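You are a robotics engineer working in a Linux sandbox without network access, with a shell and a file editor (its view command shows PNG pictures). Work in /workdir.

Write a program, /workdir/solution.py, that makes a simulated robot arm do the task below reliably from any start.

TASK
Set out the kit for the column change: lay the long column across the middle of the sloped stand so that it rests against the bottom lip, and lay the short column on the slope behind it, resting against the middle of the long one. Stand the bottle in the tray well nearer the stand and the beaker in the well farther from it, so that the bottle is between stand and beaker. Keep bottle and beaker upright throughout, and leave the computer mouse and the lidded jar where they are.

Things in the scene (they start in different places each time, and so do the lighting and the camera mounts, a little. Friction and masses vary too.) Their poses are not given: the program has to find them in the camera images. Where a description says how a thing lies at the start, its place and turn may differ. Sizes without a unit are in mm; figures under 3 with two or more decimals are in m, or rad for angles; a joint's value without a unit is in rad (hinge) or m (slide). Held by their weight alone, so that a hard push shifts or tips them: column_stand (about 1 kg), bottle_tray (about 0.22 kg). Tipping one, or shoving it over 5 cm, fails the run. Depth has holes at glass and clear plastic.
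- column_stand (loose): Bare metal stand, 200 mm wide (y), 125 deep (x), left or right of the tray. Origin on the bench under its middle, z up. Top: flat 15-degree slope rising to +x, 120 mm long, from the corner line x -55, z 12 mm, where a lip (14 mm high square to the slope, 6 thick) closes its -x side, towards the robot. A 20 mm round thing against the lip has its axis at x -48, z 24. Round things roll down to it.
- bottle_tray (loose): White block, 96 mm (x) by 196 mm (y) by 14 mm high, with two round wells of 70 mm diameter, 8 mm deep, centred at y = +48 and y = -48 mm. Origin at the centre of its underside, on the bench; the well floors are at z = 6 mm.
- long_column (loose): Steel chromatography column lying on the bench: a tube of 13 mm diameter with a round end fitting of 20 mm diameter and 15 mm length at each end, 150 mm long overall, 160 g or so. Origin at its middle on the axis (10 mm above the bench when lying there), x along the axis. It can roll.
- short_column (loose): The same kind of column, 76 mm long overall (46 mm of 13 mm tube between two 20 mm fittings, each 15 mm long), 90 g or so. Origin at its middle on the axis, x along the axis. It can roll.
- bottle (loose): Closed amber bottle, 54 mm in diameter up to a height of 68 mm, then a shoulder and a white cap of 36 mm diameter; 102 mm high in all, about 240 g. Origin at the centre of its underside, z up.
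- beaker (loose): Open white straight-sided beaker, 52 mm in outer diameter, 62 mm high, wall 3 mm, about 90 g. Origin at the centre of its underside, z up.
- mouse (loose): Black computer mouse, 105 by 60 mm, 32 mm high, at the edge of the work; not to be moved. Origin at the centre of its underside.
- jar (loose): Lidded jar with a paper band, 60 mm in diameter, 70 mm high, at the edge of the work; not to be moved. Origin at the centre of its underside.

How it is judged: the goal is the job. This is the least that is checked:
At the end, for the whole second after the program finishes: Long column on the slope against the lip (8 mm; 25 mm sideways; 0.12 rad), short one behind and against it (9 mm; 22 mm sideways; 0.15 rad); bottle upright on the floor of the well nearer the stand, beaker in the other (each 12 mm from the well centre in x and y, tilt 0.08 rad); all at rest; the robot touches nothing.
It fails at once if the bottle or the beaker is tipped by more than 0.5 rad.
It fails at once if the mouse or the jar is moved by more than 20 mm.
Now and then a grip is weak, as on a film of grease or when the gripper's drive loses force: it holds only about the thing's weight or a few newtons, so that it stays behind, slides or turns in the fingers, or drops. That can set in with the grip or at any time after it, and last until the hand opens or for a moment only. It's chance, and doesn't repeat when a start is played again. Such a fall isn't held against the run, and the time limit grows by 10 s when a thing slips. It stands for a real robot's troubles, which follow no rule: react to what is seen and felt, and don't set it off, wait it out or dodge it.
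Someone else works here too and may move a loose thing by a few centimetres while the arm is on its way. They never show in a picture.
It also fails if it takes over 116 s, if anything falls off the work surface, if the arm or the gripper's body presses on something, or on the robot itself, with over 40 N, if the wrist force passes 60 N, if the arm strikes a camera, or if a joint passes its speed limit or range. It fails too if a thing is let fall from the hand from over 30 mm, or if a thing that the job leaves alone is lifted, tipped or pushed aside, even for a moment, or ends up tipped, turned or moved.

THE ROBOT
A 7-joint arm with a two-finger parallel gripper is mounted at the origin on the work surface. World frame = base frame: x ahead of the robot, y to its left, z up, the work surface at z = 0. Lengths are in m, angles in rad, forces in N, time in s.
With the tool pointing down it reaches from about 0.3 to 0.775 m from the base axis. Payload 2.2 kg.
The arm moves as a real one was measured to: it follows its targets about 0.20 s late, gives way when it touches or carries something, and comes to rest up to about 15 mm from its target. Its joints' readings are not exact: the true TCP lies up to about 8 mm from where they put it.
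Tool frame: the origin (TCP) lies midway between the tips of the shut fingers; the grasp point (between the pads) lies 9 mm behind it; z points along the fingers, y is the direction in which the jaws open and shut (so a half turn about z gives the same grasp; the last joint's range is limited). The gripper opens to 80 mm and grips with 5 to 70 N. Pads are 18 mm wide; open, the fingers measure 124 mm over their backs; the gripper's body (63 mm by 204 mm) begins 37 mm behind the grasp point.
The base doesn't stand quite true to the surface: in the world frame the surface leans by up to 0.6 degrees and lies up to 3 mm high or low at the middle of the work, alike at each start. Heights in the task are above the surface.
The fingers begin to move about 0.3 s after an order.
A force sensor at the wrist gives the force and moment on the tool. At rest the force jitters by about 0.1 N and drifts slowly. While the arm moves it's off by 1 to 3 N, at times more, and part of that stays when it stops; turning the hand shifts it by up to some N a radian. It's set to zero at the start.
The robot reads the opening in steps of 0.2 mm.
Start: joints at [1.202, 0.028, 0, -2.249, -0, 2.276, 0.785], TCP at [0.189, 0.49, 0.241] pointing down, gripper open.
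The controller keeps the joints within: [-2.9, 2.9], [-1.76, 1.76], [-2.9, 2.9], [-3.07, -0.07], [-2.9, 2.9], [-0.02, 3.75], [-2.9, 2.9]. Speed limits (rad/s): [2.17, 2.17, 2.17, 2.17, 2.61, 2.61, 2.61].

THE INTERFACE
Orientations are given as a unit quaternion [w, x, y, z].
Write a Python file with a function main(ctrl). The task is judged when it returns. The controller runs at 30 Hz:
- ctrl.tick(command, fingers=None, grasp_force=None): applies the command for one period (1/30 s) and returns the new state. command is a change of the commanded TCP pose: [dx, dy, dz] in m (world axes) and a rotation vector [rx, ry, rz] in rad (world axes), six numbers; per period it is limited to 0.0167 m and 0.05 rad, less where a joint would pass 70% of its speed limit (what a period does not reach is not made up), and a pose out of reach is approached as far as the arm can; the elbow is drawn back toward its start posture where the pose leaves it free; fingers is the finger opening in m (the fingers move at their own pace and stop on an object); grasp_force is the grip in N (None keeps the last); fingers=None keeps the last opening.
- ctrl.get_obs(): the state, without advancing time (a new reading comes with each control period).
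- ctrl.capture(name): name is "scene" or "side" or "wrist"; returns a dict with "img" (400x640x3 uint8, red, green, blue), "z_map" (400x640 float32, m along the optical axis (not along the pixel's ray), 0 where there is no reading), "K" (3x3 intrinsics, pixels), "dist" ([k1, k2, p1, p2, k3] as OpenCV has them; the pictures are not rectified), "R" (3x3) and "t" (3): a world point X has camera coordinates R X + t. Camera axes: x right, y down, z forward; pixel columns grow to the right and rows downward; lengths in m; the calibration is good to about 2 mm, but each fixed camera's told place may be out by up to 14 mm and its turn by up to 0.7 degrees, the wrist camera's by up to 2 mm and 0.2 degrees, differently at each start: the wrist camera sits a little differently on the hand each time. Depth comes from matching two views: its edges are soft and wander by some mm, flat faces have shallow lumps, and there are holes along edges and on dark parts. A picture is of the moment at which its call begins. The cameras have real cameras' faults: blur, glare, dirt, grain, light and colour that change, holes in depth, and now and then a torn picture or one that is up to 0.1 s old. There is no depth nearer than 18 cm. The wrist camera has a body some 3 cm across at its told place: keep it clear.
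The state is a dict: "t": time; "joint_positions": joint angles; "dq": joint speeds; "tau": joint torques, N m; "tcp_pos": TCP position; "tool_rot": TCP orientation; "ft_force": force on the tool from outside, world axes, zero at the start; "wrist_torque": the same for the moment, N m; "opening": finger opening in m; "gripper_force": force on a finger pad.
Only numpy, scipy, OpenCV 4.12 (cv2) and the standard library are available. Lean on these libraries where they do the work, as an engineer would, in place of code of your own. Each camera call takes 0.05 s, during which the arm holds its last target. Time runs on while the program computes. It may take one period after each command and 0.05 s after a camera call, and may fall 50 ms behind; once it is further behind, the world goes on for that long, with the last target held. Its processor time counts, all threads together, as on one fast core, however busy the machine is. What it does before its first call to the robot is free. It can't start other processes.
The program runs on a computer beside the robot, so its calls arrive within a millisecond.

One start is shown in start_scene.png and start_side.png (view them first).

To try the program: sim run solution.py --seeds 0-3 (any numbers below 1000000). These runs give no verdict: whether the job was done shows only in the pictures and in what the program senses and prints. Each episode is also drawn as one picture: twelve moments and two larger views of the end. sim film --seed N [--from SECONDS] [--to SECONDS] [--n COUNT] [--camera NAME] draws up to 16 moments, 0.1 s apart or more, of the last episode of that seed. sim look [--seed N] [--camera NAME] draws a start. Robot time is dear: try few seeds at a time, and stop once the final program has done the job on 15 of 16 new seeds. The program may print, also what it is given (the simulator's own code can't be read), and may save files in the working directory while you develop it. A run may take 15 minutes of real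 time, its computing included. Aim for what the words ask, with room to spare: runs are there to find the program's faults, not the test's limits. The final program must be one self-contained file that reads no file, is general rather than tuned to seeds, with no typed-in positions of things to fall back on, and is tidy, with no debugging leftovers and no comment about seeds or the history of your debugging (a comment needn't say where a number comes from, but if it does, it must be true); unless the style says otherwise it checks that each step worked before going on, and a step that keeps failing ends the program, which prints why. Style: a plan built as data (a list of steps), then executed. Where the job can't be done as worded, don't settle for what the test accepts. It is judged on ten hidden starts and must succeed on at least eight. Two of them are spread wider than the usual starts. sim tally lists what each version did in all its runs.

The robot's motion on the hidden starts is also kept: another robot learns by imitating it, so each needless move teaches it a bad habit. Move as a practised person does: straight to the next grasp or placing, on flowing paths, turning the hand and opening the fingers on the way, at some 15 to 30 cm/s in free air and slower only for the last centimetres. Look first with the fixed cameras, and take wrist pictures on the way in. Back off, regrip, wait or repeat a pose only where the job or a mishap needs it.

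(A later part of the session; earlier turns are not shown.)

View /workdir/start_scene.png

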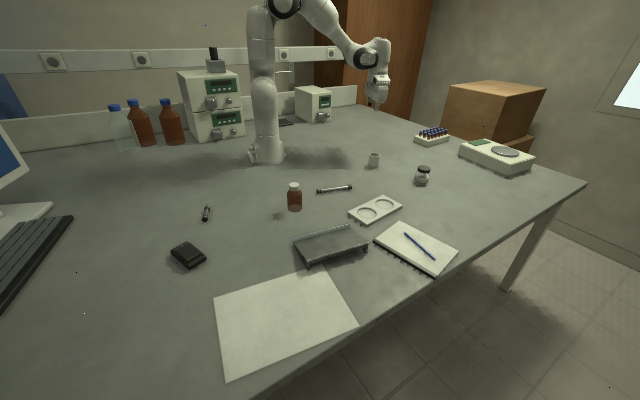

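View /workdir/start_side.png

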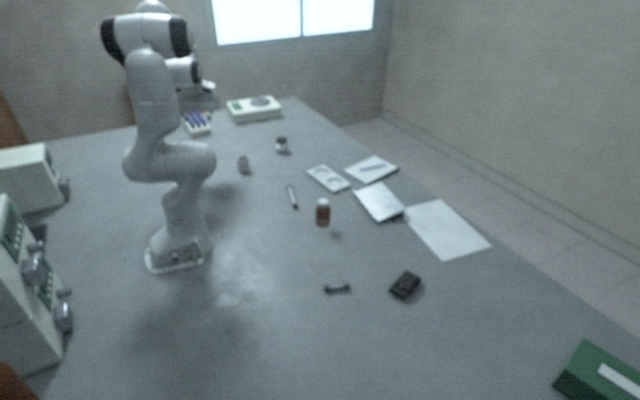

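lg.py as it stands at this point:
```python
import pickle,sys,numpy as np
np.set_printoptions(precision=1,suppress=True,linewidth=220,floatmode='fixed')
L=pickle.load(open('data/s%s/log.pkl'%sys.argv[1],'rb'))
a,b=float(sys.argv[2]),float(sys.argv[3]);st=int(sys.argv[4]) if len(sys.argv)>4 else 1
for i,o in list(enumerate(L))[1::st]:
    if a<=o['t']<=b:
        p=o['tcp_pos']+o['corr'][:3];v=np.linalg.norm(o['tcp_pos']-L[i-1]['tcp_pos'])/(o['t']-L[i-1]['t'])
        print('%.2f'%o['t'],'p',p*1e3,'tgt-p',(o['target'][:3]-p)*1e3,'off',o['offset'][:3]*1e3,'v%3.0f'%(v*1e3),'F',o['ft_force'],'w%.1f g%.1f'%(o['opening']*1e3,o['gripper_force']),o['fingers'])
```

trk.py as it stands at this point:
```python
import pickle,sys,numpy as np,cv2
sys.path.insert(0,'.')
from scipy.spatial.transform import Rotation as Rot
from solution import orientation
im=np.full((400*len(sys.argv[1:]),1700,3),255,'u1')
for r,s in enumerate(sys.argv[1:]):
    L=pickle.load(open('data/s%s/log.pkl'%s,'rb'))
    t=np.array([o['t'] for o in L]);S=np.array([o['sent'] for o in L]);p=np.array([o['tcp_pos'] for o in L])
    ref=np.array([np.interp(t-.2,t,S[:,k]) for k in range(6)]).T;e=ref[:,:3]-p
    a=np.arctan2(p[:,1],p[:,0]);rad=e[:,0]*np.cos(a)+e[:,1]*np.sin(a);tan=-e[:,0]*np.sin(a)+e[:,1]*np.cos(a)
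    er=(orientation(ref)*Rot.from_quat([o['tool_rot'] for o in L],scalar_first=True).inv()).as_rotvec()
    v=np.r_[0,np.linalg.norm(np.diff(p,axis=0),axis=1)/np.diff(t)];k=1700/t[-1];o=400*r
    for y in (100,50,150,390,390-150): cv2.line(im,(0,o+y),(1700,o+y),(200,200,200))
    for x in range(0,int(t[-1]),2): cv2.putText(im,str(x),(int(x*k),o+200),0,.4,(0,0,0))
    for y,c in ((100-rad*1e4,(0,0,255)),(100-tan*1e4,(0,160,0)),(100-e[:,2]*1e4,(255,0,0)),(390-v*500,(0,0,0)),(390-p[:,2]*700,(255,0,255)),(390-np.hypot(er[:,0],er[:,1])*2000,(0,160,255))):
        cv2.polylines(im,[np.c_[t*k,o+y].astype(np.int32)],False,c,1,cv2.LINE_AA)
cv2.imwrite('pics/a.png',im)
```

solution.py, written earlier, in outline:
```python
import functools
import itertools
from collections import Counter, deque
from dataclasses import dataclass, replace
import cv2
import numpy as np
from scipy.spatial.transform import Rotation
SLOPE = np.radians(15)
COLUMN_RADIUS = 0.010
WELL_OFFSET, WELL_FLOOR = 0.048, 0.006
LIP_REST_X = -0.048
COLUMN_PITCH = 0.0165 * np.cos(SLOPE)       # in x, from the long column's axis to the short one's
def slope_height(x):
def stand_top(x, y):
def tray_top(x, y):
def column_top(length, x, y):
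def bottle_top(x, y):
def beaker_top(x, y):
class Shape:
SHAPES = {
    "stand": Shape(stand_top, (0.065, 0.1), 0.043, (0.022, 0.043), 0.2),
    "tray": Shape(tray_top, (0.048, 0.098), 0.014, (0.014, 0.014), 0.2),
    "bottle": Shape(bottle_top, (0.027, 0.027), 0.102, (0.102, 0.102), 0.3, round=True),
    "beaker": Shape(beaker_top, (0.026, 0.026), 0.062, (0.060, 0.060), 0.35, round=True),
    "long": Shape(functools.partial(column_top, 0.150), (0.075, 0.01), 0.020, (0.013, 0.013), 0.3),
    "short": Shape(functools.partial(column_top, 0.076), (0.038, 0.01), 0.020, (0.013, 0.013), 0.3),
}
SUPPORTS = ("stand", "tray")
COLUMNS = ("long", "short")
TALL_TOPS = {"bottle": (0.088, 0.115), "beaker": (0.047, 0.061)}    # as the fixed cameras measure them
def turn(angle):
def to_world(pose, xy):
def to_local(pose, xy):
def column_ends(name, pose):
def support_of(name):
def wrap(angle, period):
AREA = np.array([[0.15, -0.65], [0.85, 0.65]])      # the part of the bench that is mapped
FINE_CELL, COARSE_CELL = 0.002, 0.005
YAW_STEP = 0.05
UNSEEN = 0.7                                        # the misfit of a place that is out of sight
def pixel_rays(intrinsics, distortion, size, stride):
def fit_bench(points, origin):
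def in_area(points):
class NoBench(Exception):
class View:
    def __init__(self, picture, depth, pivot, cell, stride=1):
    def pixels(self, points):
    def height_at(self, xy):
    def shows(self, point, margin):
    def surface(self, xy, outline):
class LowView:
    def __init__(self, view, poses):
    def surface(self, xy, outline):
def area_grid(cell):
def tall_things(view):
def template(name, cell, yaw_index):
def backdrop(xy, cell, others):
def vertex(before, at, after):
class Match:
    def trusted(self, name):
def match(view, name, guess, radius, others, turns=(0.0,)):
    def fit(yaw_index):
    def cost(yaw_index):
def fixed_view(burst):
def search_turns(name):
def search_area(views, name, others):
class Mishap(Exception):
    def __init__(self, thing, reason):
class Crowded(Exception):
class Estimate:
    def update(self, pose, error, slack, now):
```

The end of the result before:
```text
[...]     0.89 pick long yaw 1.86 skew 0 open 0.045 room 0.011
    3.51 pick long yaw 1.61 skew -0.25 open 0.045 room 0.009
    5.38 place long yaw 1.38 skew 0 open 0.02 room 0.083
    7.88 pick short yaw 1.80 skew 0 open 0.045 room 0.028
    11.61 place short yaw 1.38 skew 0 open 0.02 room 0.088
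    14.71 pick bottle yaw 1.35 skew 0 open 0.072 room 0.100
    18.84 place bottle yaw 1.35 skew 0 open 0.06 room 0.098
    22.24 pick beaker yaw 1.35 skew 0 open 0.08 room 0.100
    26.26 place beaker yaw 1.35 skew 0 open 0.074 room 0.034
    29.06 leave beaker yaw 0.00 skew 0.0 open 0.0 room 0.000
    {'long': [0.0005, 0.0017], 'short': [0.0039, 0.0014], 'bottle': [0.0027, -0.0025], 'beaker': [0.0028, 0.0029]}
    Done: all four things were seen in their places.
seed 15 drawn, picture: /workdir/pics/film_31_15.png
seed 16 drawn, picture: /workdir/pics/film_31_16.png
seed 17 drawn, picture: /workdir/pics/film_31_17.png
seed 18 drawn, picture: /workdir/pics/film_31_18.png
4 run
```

```bash
cd /workdir; python3 lg.py 15 3.4 5.0; sim tally | tail -2; cat > ends.py <<'E'
import cv2,sys,re,numpy as np
fs=re.findall(r'picture: (\S+)',open('last.txt').read());ims=[]
for f in fs:
    im=cv2.imread(f)[675:];im=cv2.resize(im,None,fx=.7,fy=.7,interpolation=cv2.INTER_AREA);cv2.putText(im,f.split('_')[-1],(5,50),0,.8,(0,0,255),2);ims.append(im)
if len(ims)%2: ims.append(ims[0]*0)
cv2.imwrite('pics/e.png',np.vstack([np.hstack(ims[i:i+2]) for i in range(0,len(ims),2)]))
E
python3 ends.py; python3 trk.py 15 16 17 18
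```

View /workdir/pics/e.png

View /workdir/pics/a.png

```text
3.42 p [413.6 391.1  35.6] tgt-p [-1.7 -1.4 -7.6] off [1.0 2.8 1.8] v 53 F [0.3 0.6 0.6] w80.0 g0.0 0.0
3.46 p [413.3 390.8  34.1] tgt-p [-1.4 -1.1 -6.1] off [0.9 2.7 1.6] v 47 F [-0.3  0.3  0.4] w80.0 g0.0 0.0
3.49 p [413.0 390.5  32.8] tgt-p [-1.1 -0.8 -4.8] off [0.8 2.6 1.4] v 41 F [ 0.0  0.3 -0.7] w80.0 g0.0 0.0
3.52 p [412.6 390.3  31.8] tgt-p [-0.8 -0.5 -3.8] off [0.7 2.5 1.2] v 35 F [-0.6 -0.2 -0.3] w80.0 g0.0 0.0
3.56 p [412.4 390.0  30.9] tgt-p [-0.5 -0.3 -2.9] off [0.6 2.5 1.0] v 28 F [-0.8  0.5 -0.1] w80.0 g0.0 0.0
3.59 p [412.1 389.9  30.2] tgt-p [-0.3 -0.1 -2.2] off [0.6 2.5 0.8] v 22 F [-0.8  0.7 -0.2] w80.0 g0.0 0.0
3.62 p [411.9 389.7  29.7] tgt-p [-0.1  0.0 -1.7] off [0.6 2.5 0.6] v 17 F [-0.6  0.4  0.3] w80.0 g0.0 0.0
3.66 p [411.8 389.7  29.3] tgt-p [ 0.1  0.1 -1.3] off [0.6 2.5 0.5] v 13 F [-0.7  0.3 -0.1] w78.8 g0.0 0.0
3.69 p [411.7 389.6  29.0] tgt-p [ 0.2  0.1 -1.0] off [0.6 2.5 0.4] v 10 F [-0.9  0.6  0.2] w76.6 g0.0 0.0
3.73 p [411.6 389.6  28.8] tgt-p [ 0.3  0.2 -0.8] off [0.6 2.5 0.3] v  8 F [-0.9  0.6  0.5] w73.9 g0.0 0.0
3.76 p [411.5 389.5  28.6] tgt-p [ 0.4  0.2 -0.6] off [0.6 2.5 0.2] v  7 F [-0.7  0.3  0.4] w70.7 g0.0 0.0
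3.79 p [411.5 389.5  28.4] tgt-p [ 0.4  0.2 -0.4] off [0.7 2.5 0.2] v  5 F [-0.6  0.1  0.1] w67.5 g0.0 0.0
3.83 p [411.4 389.5  28.2] tgt-p [ 0.4  0.3 -0.2] off [0.7 2.5 0.2] v  6 F [-0.6  0.3  0.3] w64.3 g0.0 0.0
3.86 p [411.4 389.5  28.0] tgt-p [ 0.5  0.3 -0.0] off [0.7 2.5 0.2] v  6 F [-0.4  0.4  0.0] w61.0 g0.0 0.0
3.89 p [411.4 389.5  27.8] tgt-p [0.5 0.3 0.2] off [0.8 2.6 0.2] v  6 F [-0.2  0.5  0.3] w57.6 g0.0 0.0
3.92 p [411.4 389.4  27.7] tgt-p [0.5 0.3 0.3] off [0.8 2.6 0.2] v  6 F [-0.2  0.1  0.5] w54.3 g0.0 0.0
3.96 p [411.4 389.4  27.5] tgt-p [0.5 0.3 0.5] off [0.8 2.6 0.2] v  5 F [-1.3  0.3  2.7] w51.1 g6.4 0.0
3.99 p [411.5 389.5  27.5] tgt-p [0.4 0.2 2.7] off [0.9 2.6 0.2] v  4 F [-0.3  0.3  1.4] w50.7 g30.0 0.0
4.03 p [411.5 389.5  27.5] tgt-p [0.3 0.2 5.2] off [0.9 2.7 0.3] v  1 F [-0.5  0.5  1.1] w50.7 g30.0 0.0
4.06 p [411.5 389.5  27.5] tgt-p [0.3 0.2 7.9] off [0.9 2.7 0.3] v  1 F [-0.7  0.2  1.2] w50.7 g30.0 0.0
4.09 p [411.5 389.5  27.5] tgt-p [ 0.3  0.2 11.2] off [0.9 2.7 0.3] v  1 F [-0.8 -0.1  0.8] w50.7 g30.0 0.0
4.12 p [411.6 389.6  27.6] tgt-p [ 0.3  0.2 14.9] off [1.0 2.7 0.4] v  1 F [-0.5 -0.0  0.6] w50.7 g30.0 0.0
4.16 p [411.6 389.6  27.6] tgt-p [ 0.4 -0.1 20.3] off [1.0 2.7 0.4] v  0 F [-0.4  0.3  0.9] w50.5 g30.5 0.0
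4.19 p [411.6 389.6  27.6] tgt-p [ 0.5 -0.4 25.9] off [1.0 2.7 0.4] v  1 F [-0.4  0.1  0.5] w50.5 g10.3 0.0
4.22 p [411.6 389.6  27.6] tgt-p [ 0.5 -0.8 31.5] off [1.0 2.7 0.4] v  1 F [-0.1  0.2 -0.2] w50.7 g7.1 0.0
4.26 p [411.6 389.6  27.7] tgt-p [ 0.6 -1.1 37.0] off [1.0 2.8 0.5] v  3 F [-0.3  0.2 -0.8] w50.7 g6.5 0.0
4.29 p [411.6 389.6  28.0] tgt-p [ 0.9 -2.3 44.0] off [1.1 2.8 0.5] v  9 F [-0.8  0.3 -0.6] w50.7 g6.4 0.0
4.33 p [411.6 389.7  28.7] tgt-p [ 1.4 -3.9 51.5] off [1.1 2.8 0.5] v 21 F [ 0.0 -1.0 -1.2] w50.7 g6.4 0.0
4.36 p [411.6 389.8  30.0] tgt-p [ 1.9 -5.9 58.2] off [1.1 2.8 0.6] v 40 F [-0.2 -1.0 -1.4] w50.7 g6.4 0.0
4.39 p [411.6 390.1  32.1] tgt-p [ 2.7 -9.1 63.9] off [1.1 2.8 0.6] v 63 F [ 0.0 -0.2 -1.4] w50.7 g6.4 0.0
4.42 p [411.8 390.5  35.0] tgt-p [  3.4 -12.5  68.7] off [1.2 2.7 0.7] v 90 F [ 0.4 -1.6 -1.2] w50.7 g6.4 0.0
4.46 p [412.0 391.0  38.9] tgt-p [  4.4 -17.3  71.9] off [1.2 2.7 0.7] v117 F [-0.3  0.0 -1.9] w50.7 g6.4 0.0
4.49 p [412.4 391.6  43.7] tgt-p [  5.3 -22.4  74.0] off [1.2 2.6 0.8] v145 F [ 0.1 -0.2 -2.2] w50.7 g6.4 0.0
4.53 p [412.9 392.1  49.4] tgt-p [  6.3 -28.5  74.2] off [1.1 2.5 0.8] v172 F [ 0.4 -0.8 -2.0] w50.7 g6.4 0.0
4.56 p [413.5 392.4  55.9] tgt-p [  7.4 -34.8  73.2] off [1.1 2.3 0.9] v197 F [ 0.6 -0.0 -3.1] w50.5 g6.4 0.0
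4.59 p [414.2 392.5  63.1] tgt-p [  8.6 -41.6  70.4] off [1.0 2.2 0.9] v218 F [-0.5  1.3 -0.8] w47.7 g0.0 0.0
4.62 p [415.1 392.1  71.1] tgt-p [  7.8 -41.1  62.5] off [0.9 2.0 0.9] v239 F [ 1.5  0.8 -0.4] w41.2 g0.0 0.08
4.66 p [416.0 391.1  79.4] tgt-p [  6.8 -40.2  54.1] off [0.7 1.9 1.0] v254 F [ 0.9  1.0 -0.7] w34.5 g0.0 0.08
4.69 p [417.1 389.3  87.9] tgt-p [  5.8 -38.4  45.6] off [0.6 1.8 1.0] v262 F [0.8 1.5 1.8] w27.7 g0.0 0.08
4.72 p [418.2 386.8  96.3] tgt-p [  4.6 -35.8  37.2] off [0.4 1.7 1.0] v266 F [1.5 1.8 0.3] w21.2 g0.0 0.08
4.76 p [419.5 383.4 104.3] tgt-p [  3.4 -32.5  29.2] off [0.2 1.6 1.0] v265 F [1.2 1.8 0.6] w14.5 g0.0 0.08
4.79 p [420.8 379.3 111.7] tgt-p [  2.1 -28.4  21.8] off [0.0 1.5 1.0] v256 F [1.7 1.5 0.5] w7.9 g0.0 0.08
4.83 p [422.1 374.8 118.2] tgt-p [  0.7 -23.8  15.3] off [-0.2  1.3  1.1] v242 F [-0.1  0.7  1.1] w4.0 g0.0 0.08
4.86 p [423.4 370.1 123.6] tgt-p [ -0.6 -19.2   9.9] off [-0.4  1.1  1.1] v217 F [2.5 0.8 1.0] w2.0 g0.0 0.08
4.89 p [424.5 365.7 127.7] tgt-p [ -1.7 -14.8   5.8] off [-0.7  0.7  1.1] v184 F [ 2.5 -1.3  2.5] w1.0 g0.0 0.08
4.92 p [425.4 361.7 130.6] tgt-p [ -2.5 -10.8   2.9] off [-0.9  0.2  1.2] v149 F [ 2.6 -1.2  0.5] w2.2 g0.0 0.08
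4.96 p [425.8 358.4 132.4] tgt-p [-2.9 -7.5  5.3] off [-1.2 -0.4  1.3] v114 F [ 2.0 -1.9  1.6] w4.4 g0.0 0.08
version 7, dev.py: 4 runs, on seeds 15-18; peak wrist force 9 N, highest fall 0 mm, largest shift of a thing to be left alone 0 mm
The program as it stands hasn't run.
```

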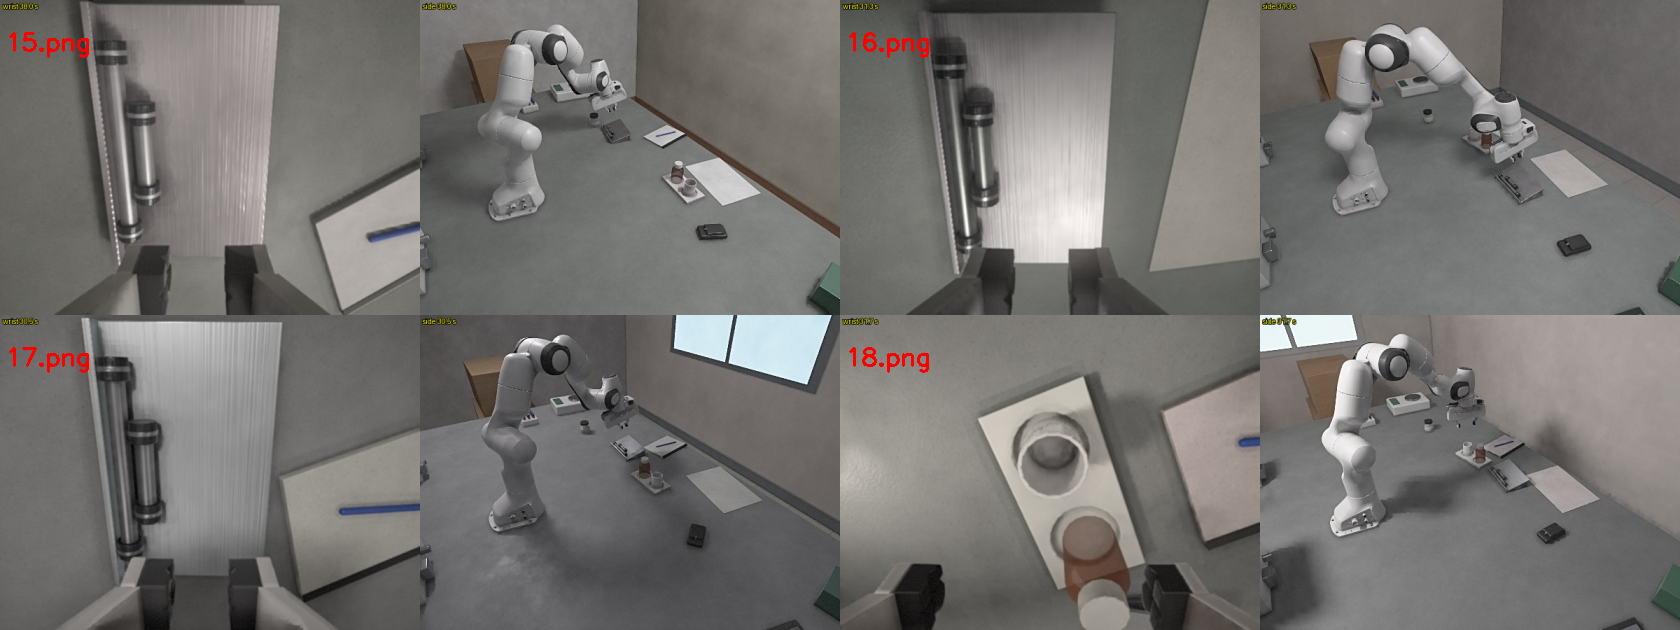

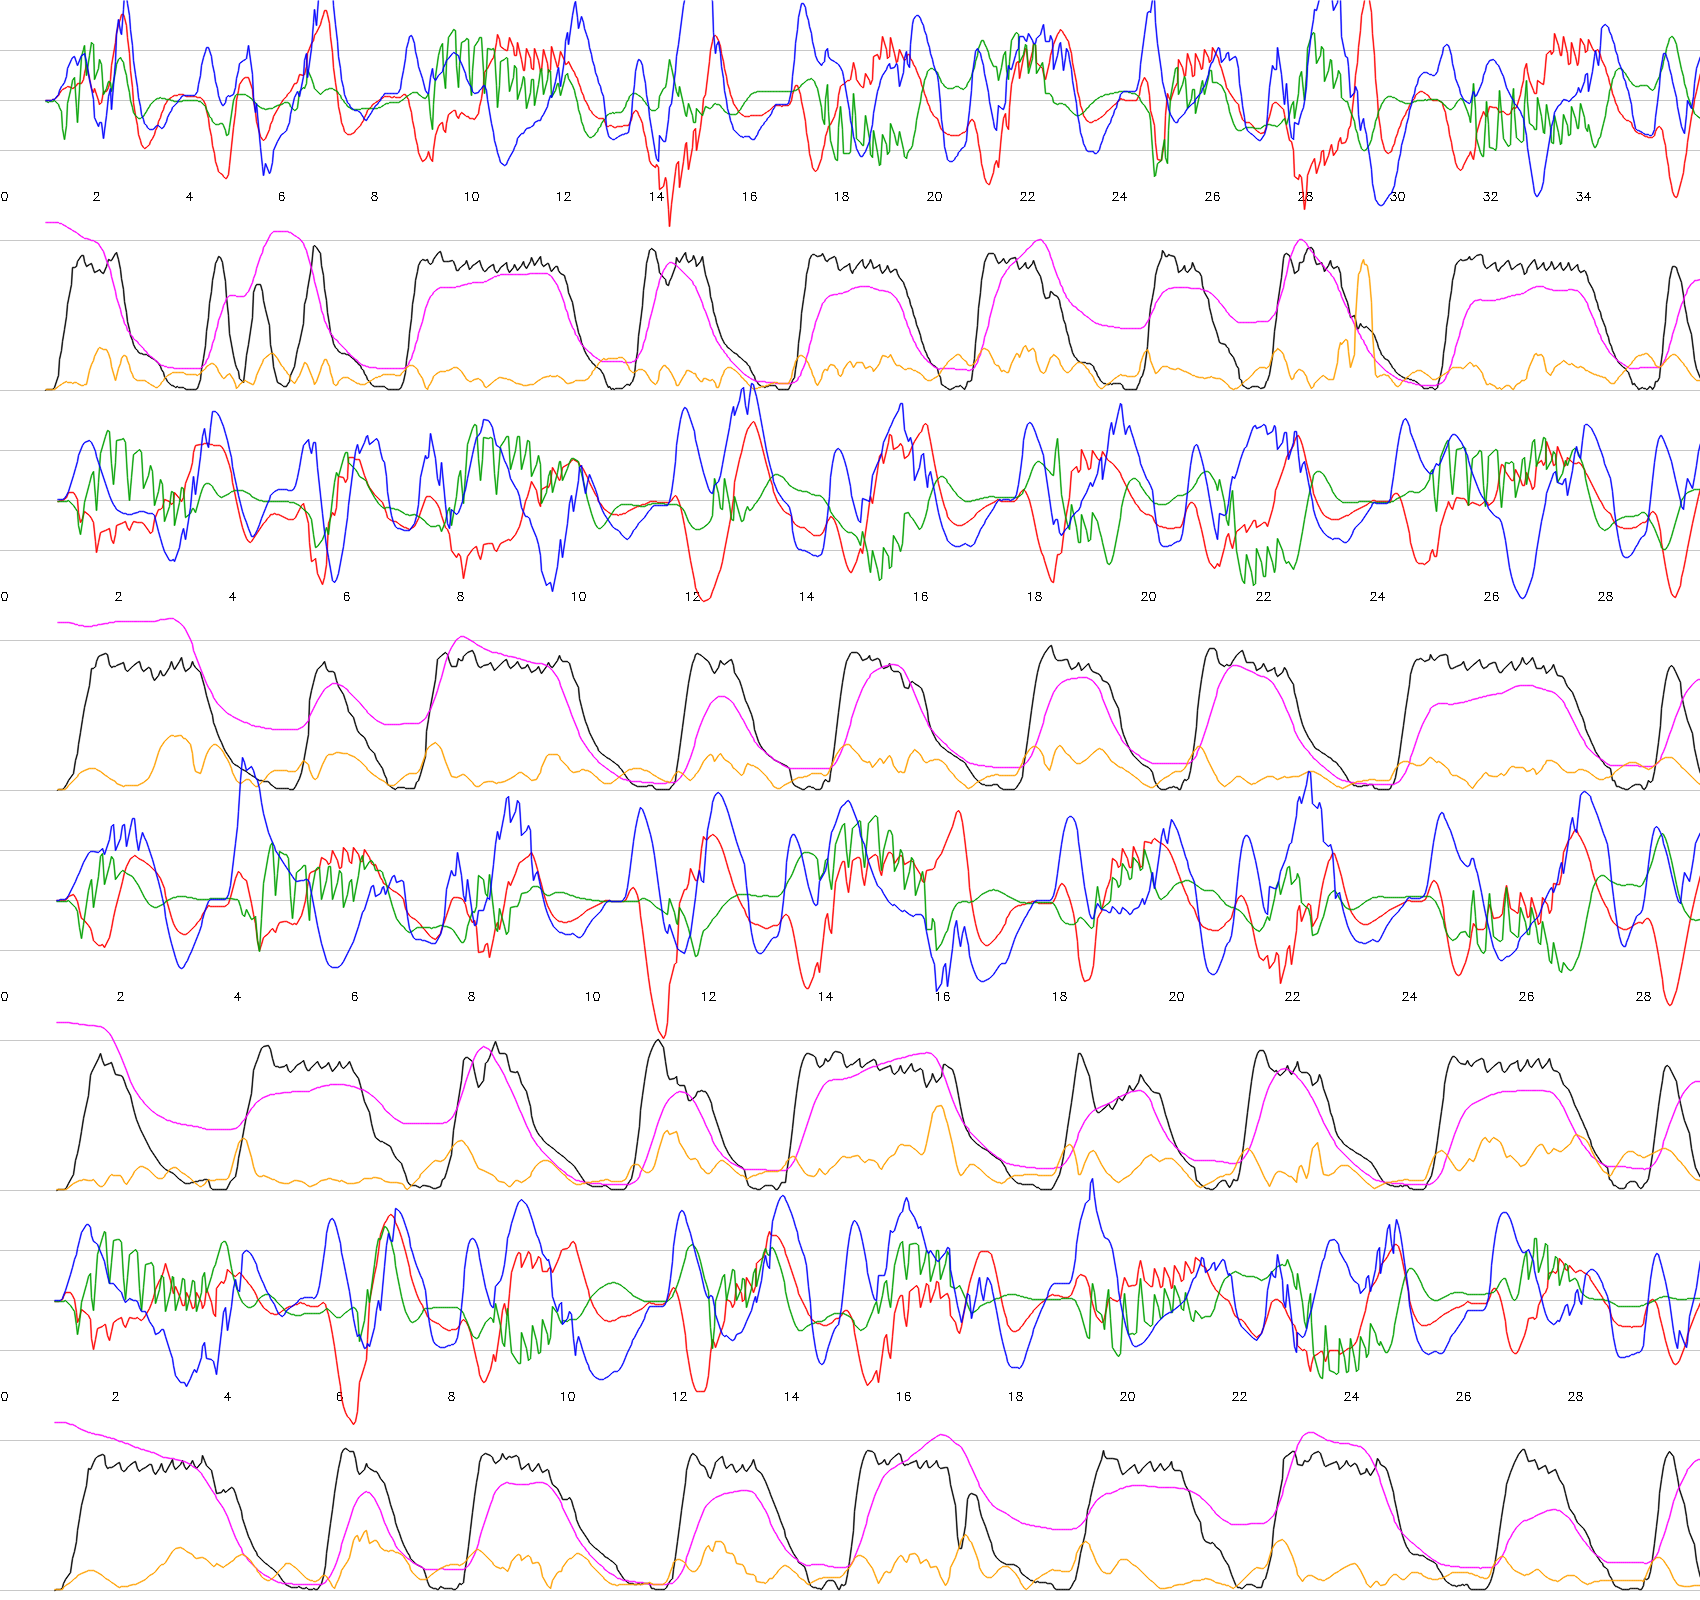

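```bash
cd /workdir; cat > rp.py <<'E'
from solution import *
import glob,pickle,sys
np.set_printoptions(precision=4,suppress=True,linewidth=200)
def pics(s):
    for f in sorted(glob.glob('data/s%s/p*.pkl'%s)):
        c=pickle.load(open(f,'rb'))
        if c['name']=='wrist': yield c
def mkview(c):
    try: return View(c,cv2.medianBlur(c['z_map'],3),c['obs']['tcp_pos'],FINE_CELL,2)
    except NoBench: return None
if __name__=='__main__':
  s,name,a,b=sys.argv[1],sys.argv[2],float(sys.argv[3]),float(sys.argv[4])
  for c in pics(s):
    if a<=c['obs']['t']<=b:
        v=mkview(c);P={k:p for k,(p,_) in c['est'].items() if k!=c['held'] or k==name};g=P.pop(name)
        if not v: print('%.2f nobench'%c['obs']['t']);continue
        m=match(v,name,g,.06,P)
        print('%.2f'%c['obs']['t'],c['obs']['tcp_pos'],'est',g,'m',m.pose,'mis %.2f spr %.3f seen %.2f'%(m.misfit,m.spread,m.seen),m.trusted(name),'rise %.4f'%v.rise)
E
python3 rp.py 18 bottle 15.8 18; python3 rp.py 15 short 28.2 30
cat > t5.py <<'E'
from rp import *
def seat(view,name,pose):
    shape=SHAPES[name];n=int(shape.half[0]/view.cell)+1
    i,j=np.rint((pose[:2]-AREA[0])/view.cell).astype(int)
    xy=(np.dstack(np.mgrid[i-n:i+n+1,j-n:j+n+1])*view.cell+AREA[0]).reshape(-1,2)
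    top=view.top[i-n:i+n+1,j-n:j+n+1].ravel();x,y=to_local(pose,xy).T;r=np.hypot(x,y)
    if name=='bottle': k=r<.015;h=top-.102
    elif name=='beaker': k=abs(r-.0245)<.002;h=top-.062
    else: k=(abs(y)<.003)&(abs(x)<shape.half[0]-.003);h=top-shape.top(x,y)
    k&=top>0
    A=np.c_[np.ones(len(x)),x,y*shape.round][k];h=h[k];w=abs(h-np.median(h))<.012
    for _ in range(2):
        c=np.linalg.lstsq(A[w],h[w],rcond=None)[0];w=abs(A@c-h)<.004
    return c
out={n:[] for n in SHAPES}
for s in (13,14,15,16,17,18):
    for c in pics(s):
        v=mkview(c)
        if not v: continue
        sc=Scene();sc.things={k:Estimate(p) for k,(p,_) in c['est'].items()};sc.held=c['held']
        for n in SHAPES:
            g=sc.pose(n)
            if n==sc.held or not v.shows(np.r_[g[:2],SHAPES[n].height],2*min(SHAPES[n].half)): continue
            m=match(v,n,g,.06,sc.poses(but=n));d=np.hypot(*(m.pose-g)[:2])
            r=[s,c['obs']['t'],m.misfit,m.spread,m.seen,d,m.trusted(n),0,0,0]
            if m.trusted(n) and n in GRIPS: r[7:]=seat(v,n,m.pose)-(sc.floor(m.pose[:2]),0,0)
            out[n].append(r)
for n,o in out.items():
    o=np.array(o,float);t=o[:,6]>0;print(n,len(o),t.sum(),'misfit pct',np.percentile(o[t,2],[50,90,100]),'d',np.percentile(o[t,5],[50,90,97]))
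    print('  far trusted:',o[t&(o[:,5]>.009),:6].round(3).tolist())
    k=~t&(o[:,4]>.6)&(o[:,5]<.009);print('  untrusted near:',o[k,:5].round(3).tolist()[:12])
    k=~t&(o[:,4]>.5)&(o[:,5]>.015);print('  junk min',np.sort(o[k,2])[:6])
    if n in GRIPS: print('  lift',np.percentile(o[t,7],[0,5,50,95,100]),'tilt',np.percentile(np.hypot(o[t,8],o[t,9]),[50,90,97,100]))
E
export OPENBLAS_NUM_THREADS=1 OPENCV_FOR_THREADS_NUM=1; python3 t5.py
```

```text
15.97 [ 0.5715 -0.1743  0.1753] est [ 0.3271 -0.2978  0.    ] m [ 0.389 -0.359  0.   ] mis 0.70 spr 0.170 seen -0.00 False rise -0.0055
16.26 [ 0.5071 -0.2073  0.189 ] est [ 0.3271 -0.2978  0.    ] m [ 0.3155 -0.3095  0.    ] mis 0.49 spr 0.003 seen 0.03 False rise -0.0049
16.44 [ 0.4671 -0.2273  0.2012] est [ 0.3271 -0.2978  0.    ] m [ 0.3312 -0.3018  0.    ] mis 0.39 spr 0.002 seen 0.16 False rise -0.0044
16.62 [ 0.4271 -0.2471  0.2132] est [ 0.3271 -0.2978  0.    ] m [ 0.3338 -0.3032  0.    ] mis 0.23 spr 0.000 seen 0.56 False rise -0.0040
16.81 [ 0.3866 -0.2676  0.2215] est [ 0.3271 -0.2978  0.    ] m [ 0.3307 -0.3055  0.    ] mis 0.11 spr 0.000 seen 1.00 True rise -0.0037
16.99 [ 0.3493 -0.2883  0.2159] est [ 0.3302 -0.3046  0.    ] m [ 0.3305 -0.3057  0.    ] mis 0.12 spr 0.000 seen 1.00 True rise -0.0035
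17.18 [ 0.3345 -0.3006  0.2041] est [ 0.3304 -0.3052  0.    ] m [ 0.3301 -0.3053  0.    ] mis 0.13 spr 0.000 seen 1.00 True rise -0.0035
17.36 [ 0.3298 -0.3021  0.1751] est [ 0.3302 -0.3053  0.    ] m [ 0.3301 -0.3057  0.    ] mis 0.16 spr 0.000 seen 0.73 True rise -0.0037
28.23 [ 0.5517 -0.2867  0.2065] est [ 0.3838 -0.3636 -1.3946] m [ 0.3827 -0.3641 -1.3908] mis 0.12 spr 0.000 seen 1.00 True rise -0.0060
28.41 [ 0.5096 -0.3075  0.1887] est [ 0.3836 -0.3637 -1.3941] m [ 0.3831 -0.3647 -1.3843] mis 0.14 spr 0.002 seen 1.00 True rise -0.0056
28.59 [ 0.4702 -0.3262  0.1755] est [ 0.3835 -0.3638 -1.3923] m [ 0.3827 -0.3644 -1.3908] mis 0.13 spr 0.000 seen 1.00 True rise -0.0052
28.77 [ 0.4315 -0.3451  0.1601] est [ 0.3834 -0.3639 -1.392 ] m [ 0.3824 -0.3648 -1.3893] mis 0.13 spr 0.002 seen 1.00 True rise -0.0050
28.96 [ 0.4005 -0.3598  0.1339] est [ 0.3832 -0.3641 -1.3915] m [ 0.3824 -0.3642 -1.3865] mis 0.11 spr 0.000 seen 1.00 True rise -0.0050
29.14 [ 0.3872 -0.3643  0.106 ] est [ 0.3829 -0.3641 -1.3899] m [ 0.3828 -0.3659 -1.3871] mis 0.16 spr 0.000 seen 0.86 True rise -0.0051
stand 240 111 misfit pct [0.0648 0.0899 0.1458] d [0.0015 0.004  0.0101]
  far trusted: [[13.0, 11.7, 0.089, 0.003, 0.577, 0.012], [14.0, 6.067, 0.105, 0.003, 0.277, 0.016], [14.0, 6.25, 0.06, 0.002, 0.509, 0.011], [17.0, 11.458, 0.053, 0.0, 0.547, 0.011]]
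  untrusted near: [[18.0, 15.692, 0.045, 0.008, 0.869]]
  junk min [0.0633 0.0674]
tray 254 170 misfit pct [0.076  0.1047 0.1697] d [0.0016 0.0046 0.01  ]
  far trusted: [[13.0, 5.017, 0.072, 0.0, 0.546, 0.01], [14.0, 15.917, 0.072, 0.0, 0.403, 0.021], [14.0, 16.1, 0.049, 0.002, 0.727, 0.011], [15.0, 10.992, 0.082, 0.0, 0.354, 0.01], [17.0, 5.508, 0.091, 0.0, 0.299, 0.012], [18.0, 9.142, 0.097, 0.0, 0.253, 0.01], [18.0, 9.325, 0.07, 0.0, 0.452, 0.01]]
  untrusted near: []
  junk min []
bottle 142 45 misfit pct [0.1309 0.1883 0.2415] d [0.0013 0.0091 0.0147]
  far trusted: [[13.0, 1.45, 0.241, 0.0, 0.651, 0.014], [14.0, 27.6, 0.135, 0.002, 0.992, 0.016], [16.0, 2.333, 0.223, 0.0, 1.0, 0.009], [17.0, 0.892, 0.128, 0.002, 1.0, 0.015], [17.0, 21.925, 0.211, 0.002, 0.993, 0.01]]
  untrusted near: []
  junk min []
  lift [-0.0023 -0.0006  0.0004  0.0006  0.0007] tilt [0.0065 0.0433 0.2411 0.3647]
beaker 130 70 misfit pct [0.1955 0.3057 0.3424] d [0.0009 0.0037 0.0057]
  far trusted: [[14.0, 10.483, 0.242, 0.0, 1.0, 0.015], [17.0, 15.492, 0.211, 0.0, 0.986, 0.01]]
  untrusted near: [[14.0, 18.733, 0.59, 0.002, 0.91], [15.0, 14.058, 0.555, 0.003, 0.954], [16.0, 3.25, 0.461, 0.0, 0.674], [16.0, 3.433, 0.449, 0.002, 0.687], [16.0, 7.733, 0.372, 0.0, 0.616], [16.0, 21.2, 0.528, 0.0, 0.924], [16.0, 25.817, 0.351, 0.0, 0.925], [17.0, 21.558, 0.565, 0.0, 0.912], [18.0, 29.825, 0.498, 0.0, 0.848]]
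  junk min [0.3722]
  lift [-0.03   -0.0156 -0.0016 -0.0008 -0.0005] tilt [0.0134 0.2382 0.4    0.8481]
long 170 85 misfit pct [0.1174 0.1611 0.2218] d [0.0015 0.006  0.0224]
  far trusted: [[13.0, 1.633, 0.182, 0.002, 0.794, 0.012], [13.0, 5.75, 0.12, 0.0, 0.732, 0.037], [14.0, 1.767, 0.161, 0.002, 0.801, 0.019], [15.0, 11.358, 0.161, 0.002, 0.655, 0.01], [16.0, 9.133, 0.124, 0.0, 0.683, 0.026], [17.0, 5.325, 0.114, 0.002, 0.665, 0.012], [18.0, 3.508, 0.128, 0.0, 0.74, 0.039], [18.0, 3.692, 0.131, 0.0, 0.95, 0.009]]
  untrusted near: []
  junk min [0.1484]
  lift [-0.0002 -0.      0.0003  0.0007  0.001 ] tilt [0.0023 0.0058 0.0091 0.0133]
short 126 89 misfit pct [0.1205 0.1743 0.2673] d [0.0012 0.0029 0.0079]
  far trusted: [[13.0, 11.883, 0.181, 0.003, 1.0, 0.011], [14.0, 0.917, 0.086, 0.0, 1.0, 0.02], [15.0, 12.092, 0.189, 0.002, 0.67, 0.01]]
  untrusted near: [[15.0, 14.242, 0.315, 0.002, 0.824]]
  junk min []
  lift [-0.0009 -0.0001  0.0002  0.0008  0.001 ] tilt [0.0048 0.0162 0.0274 0.0523]
```

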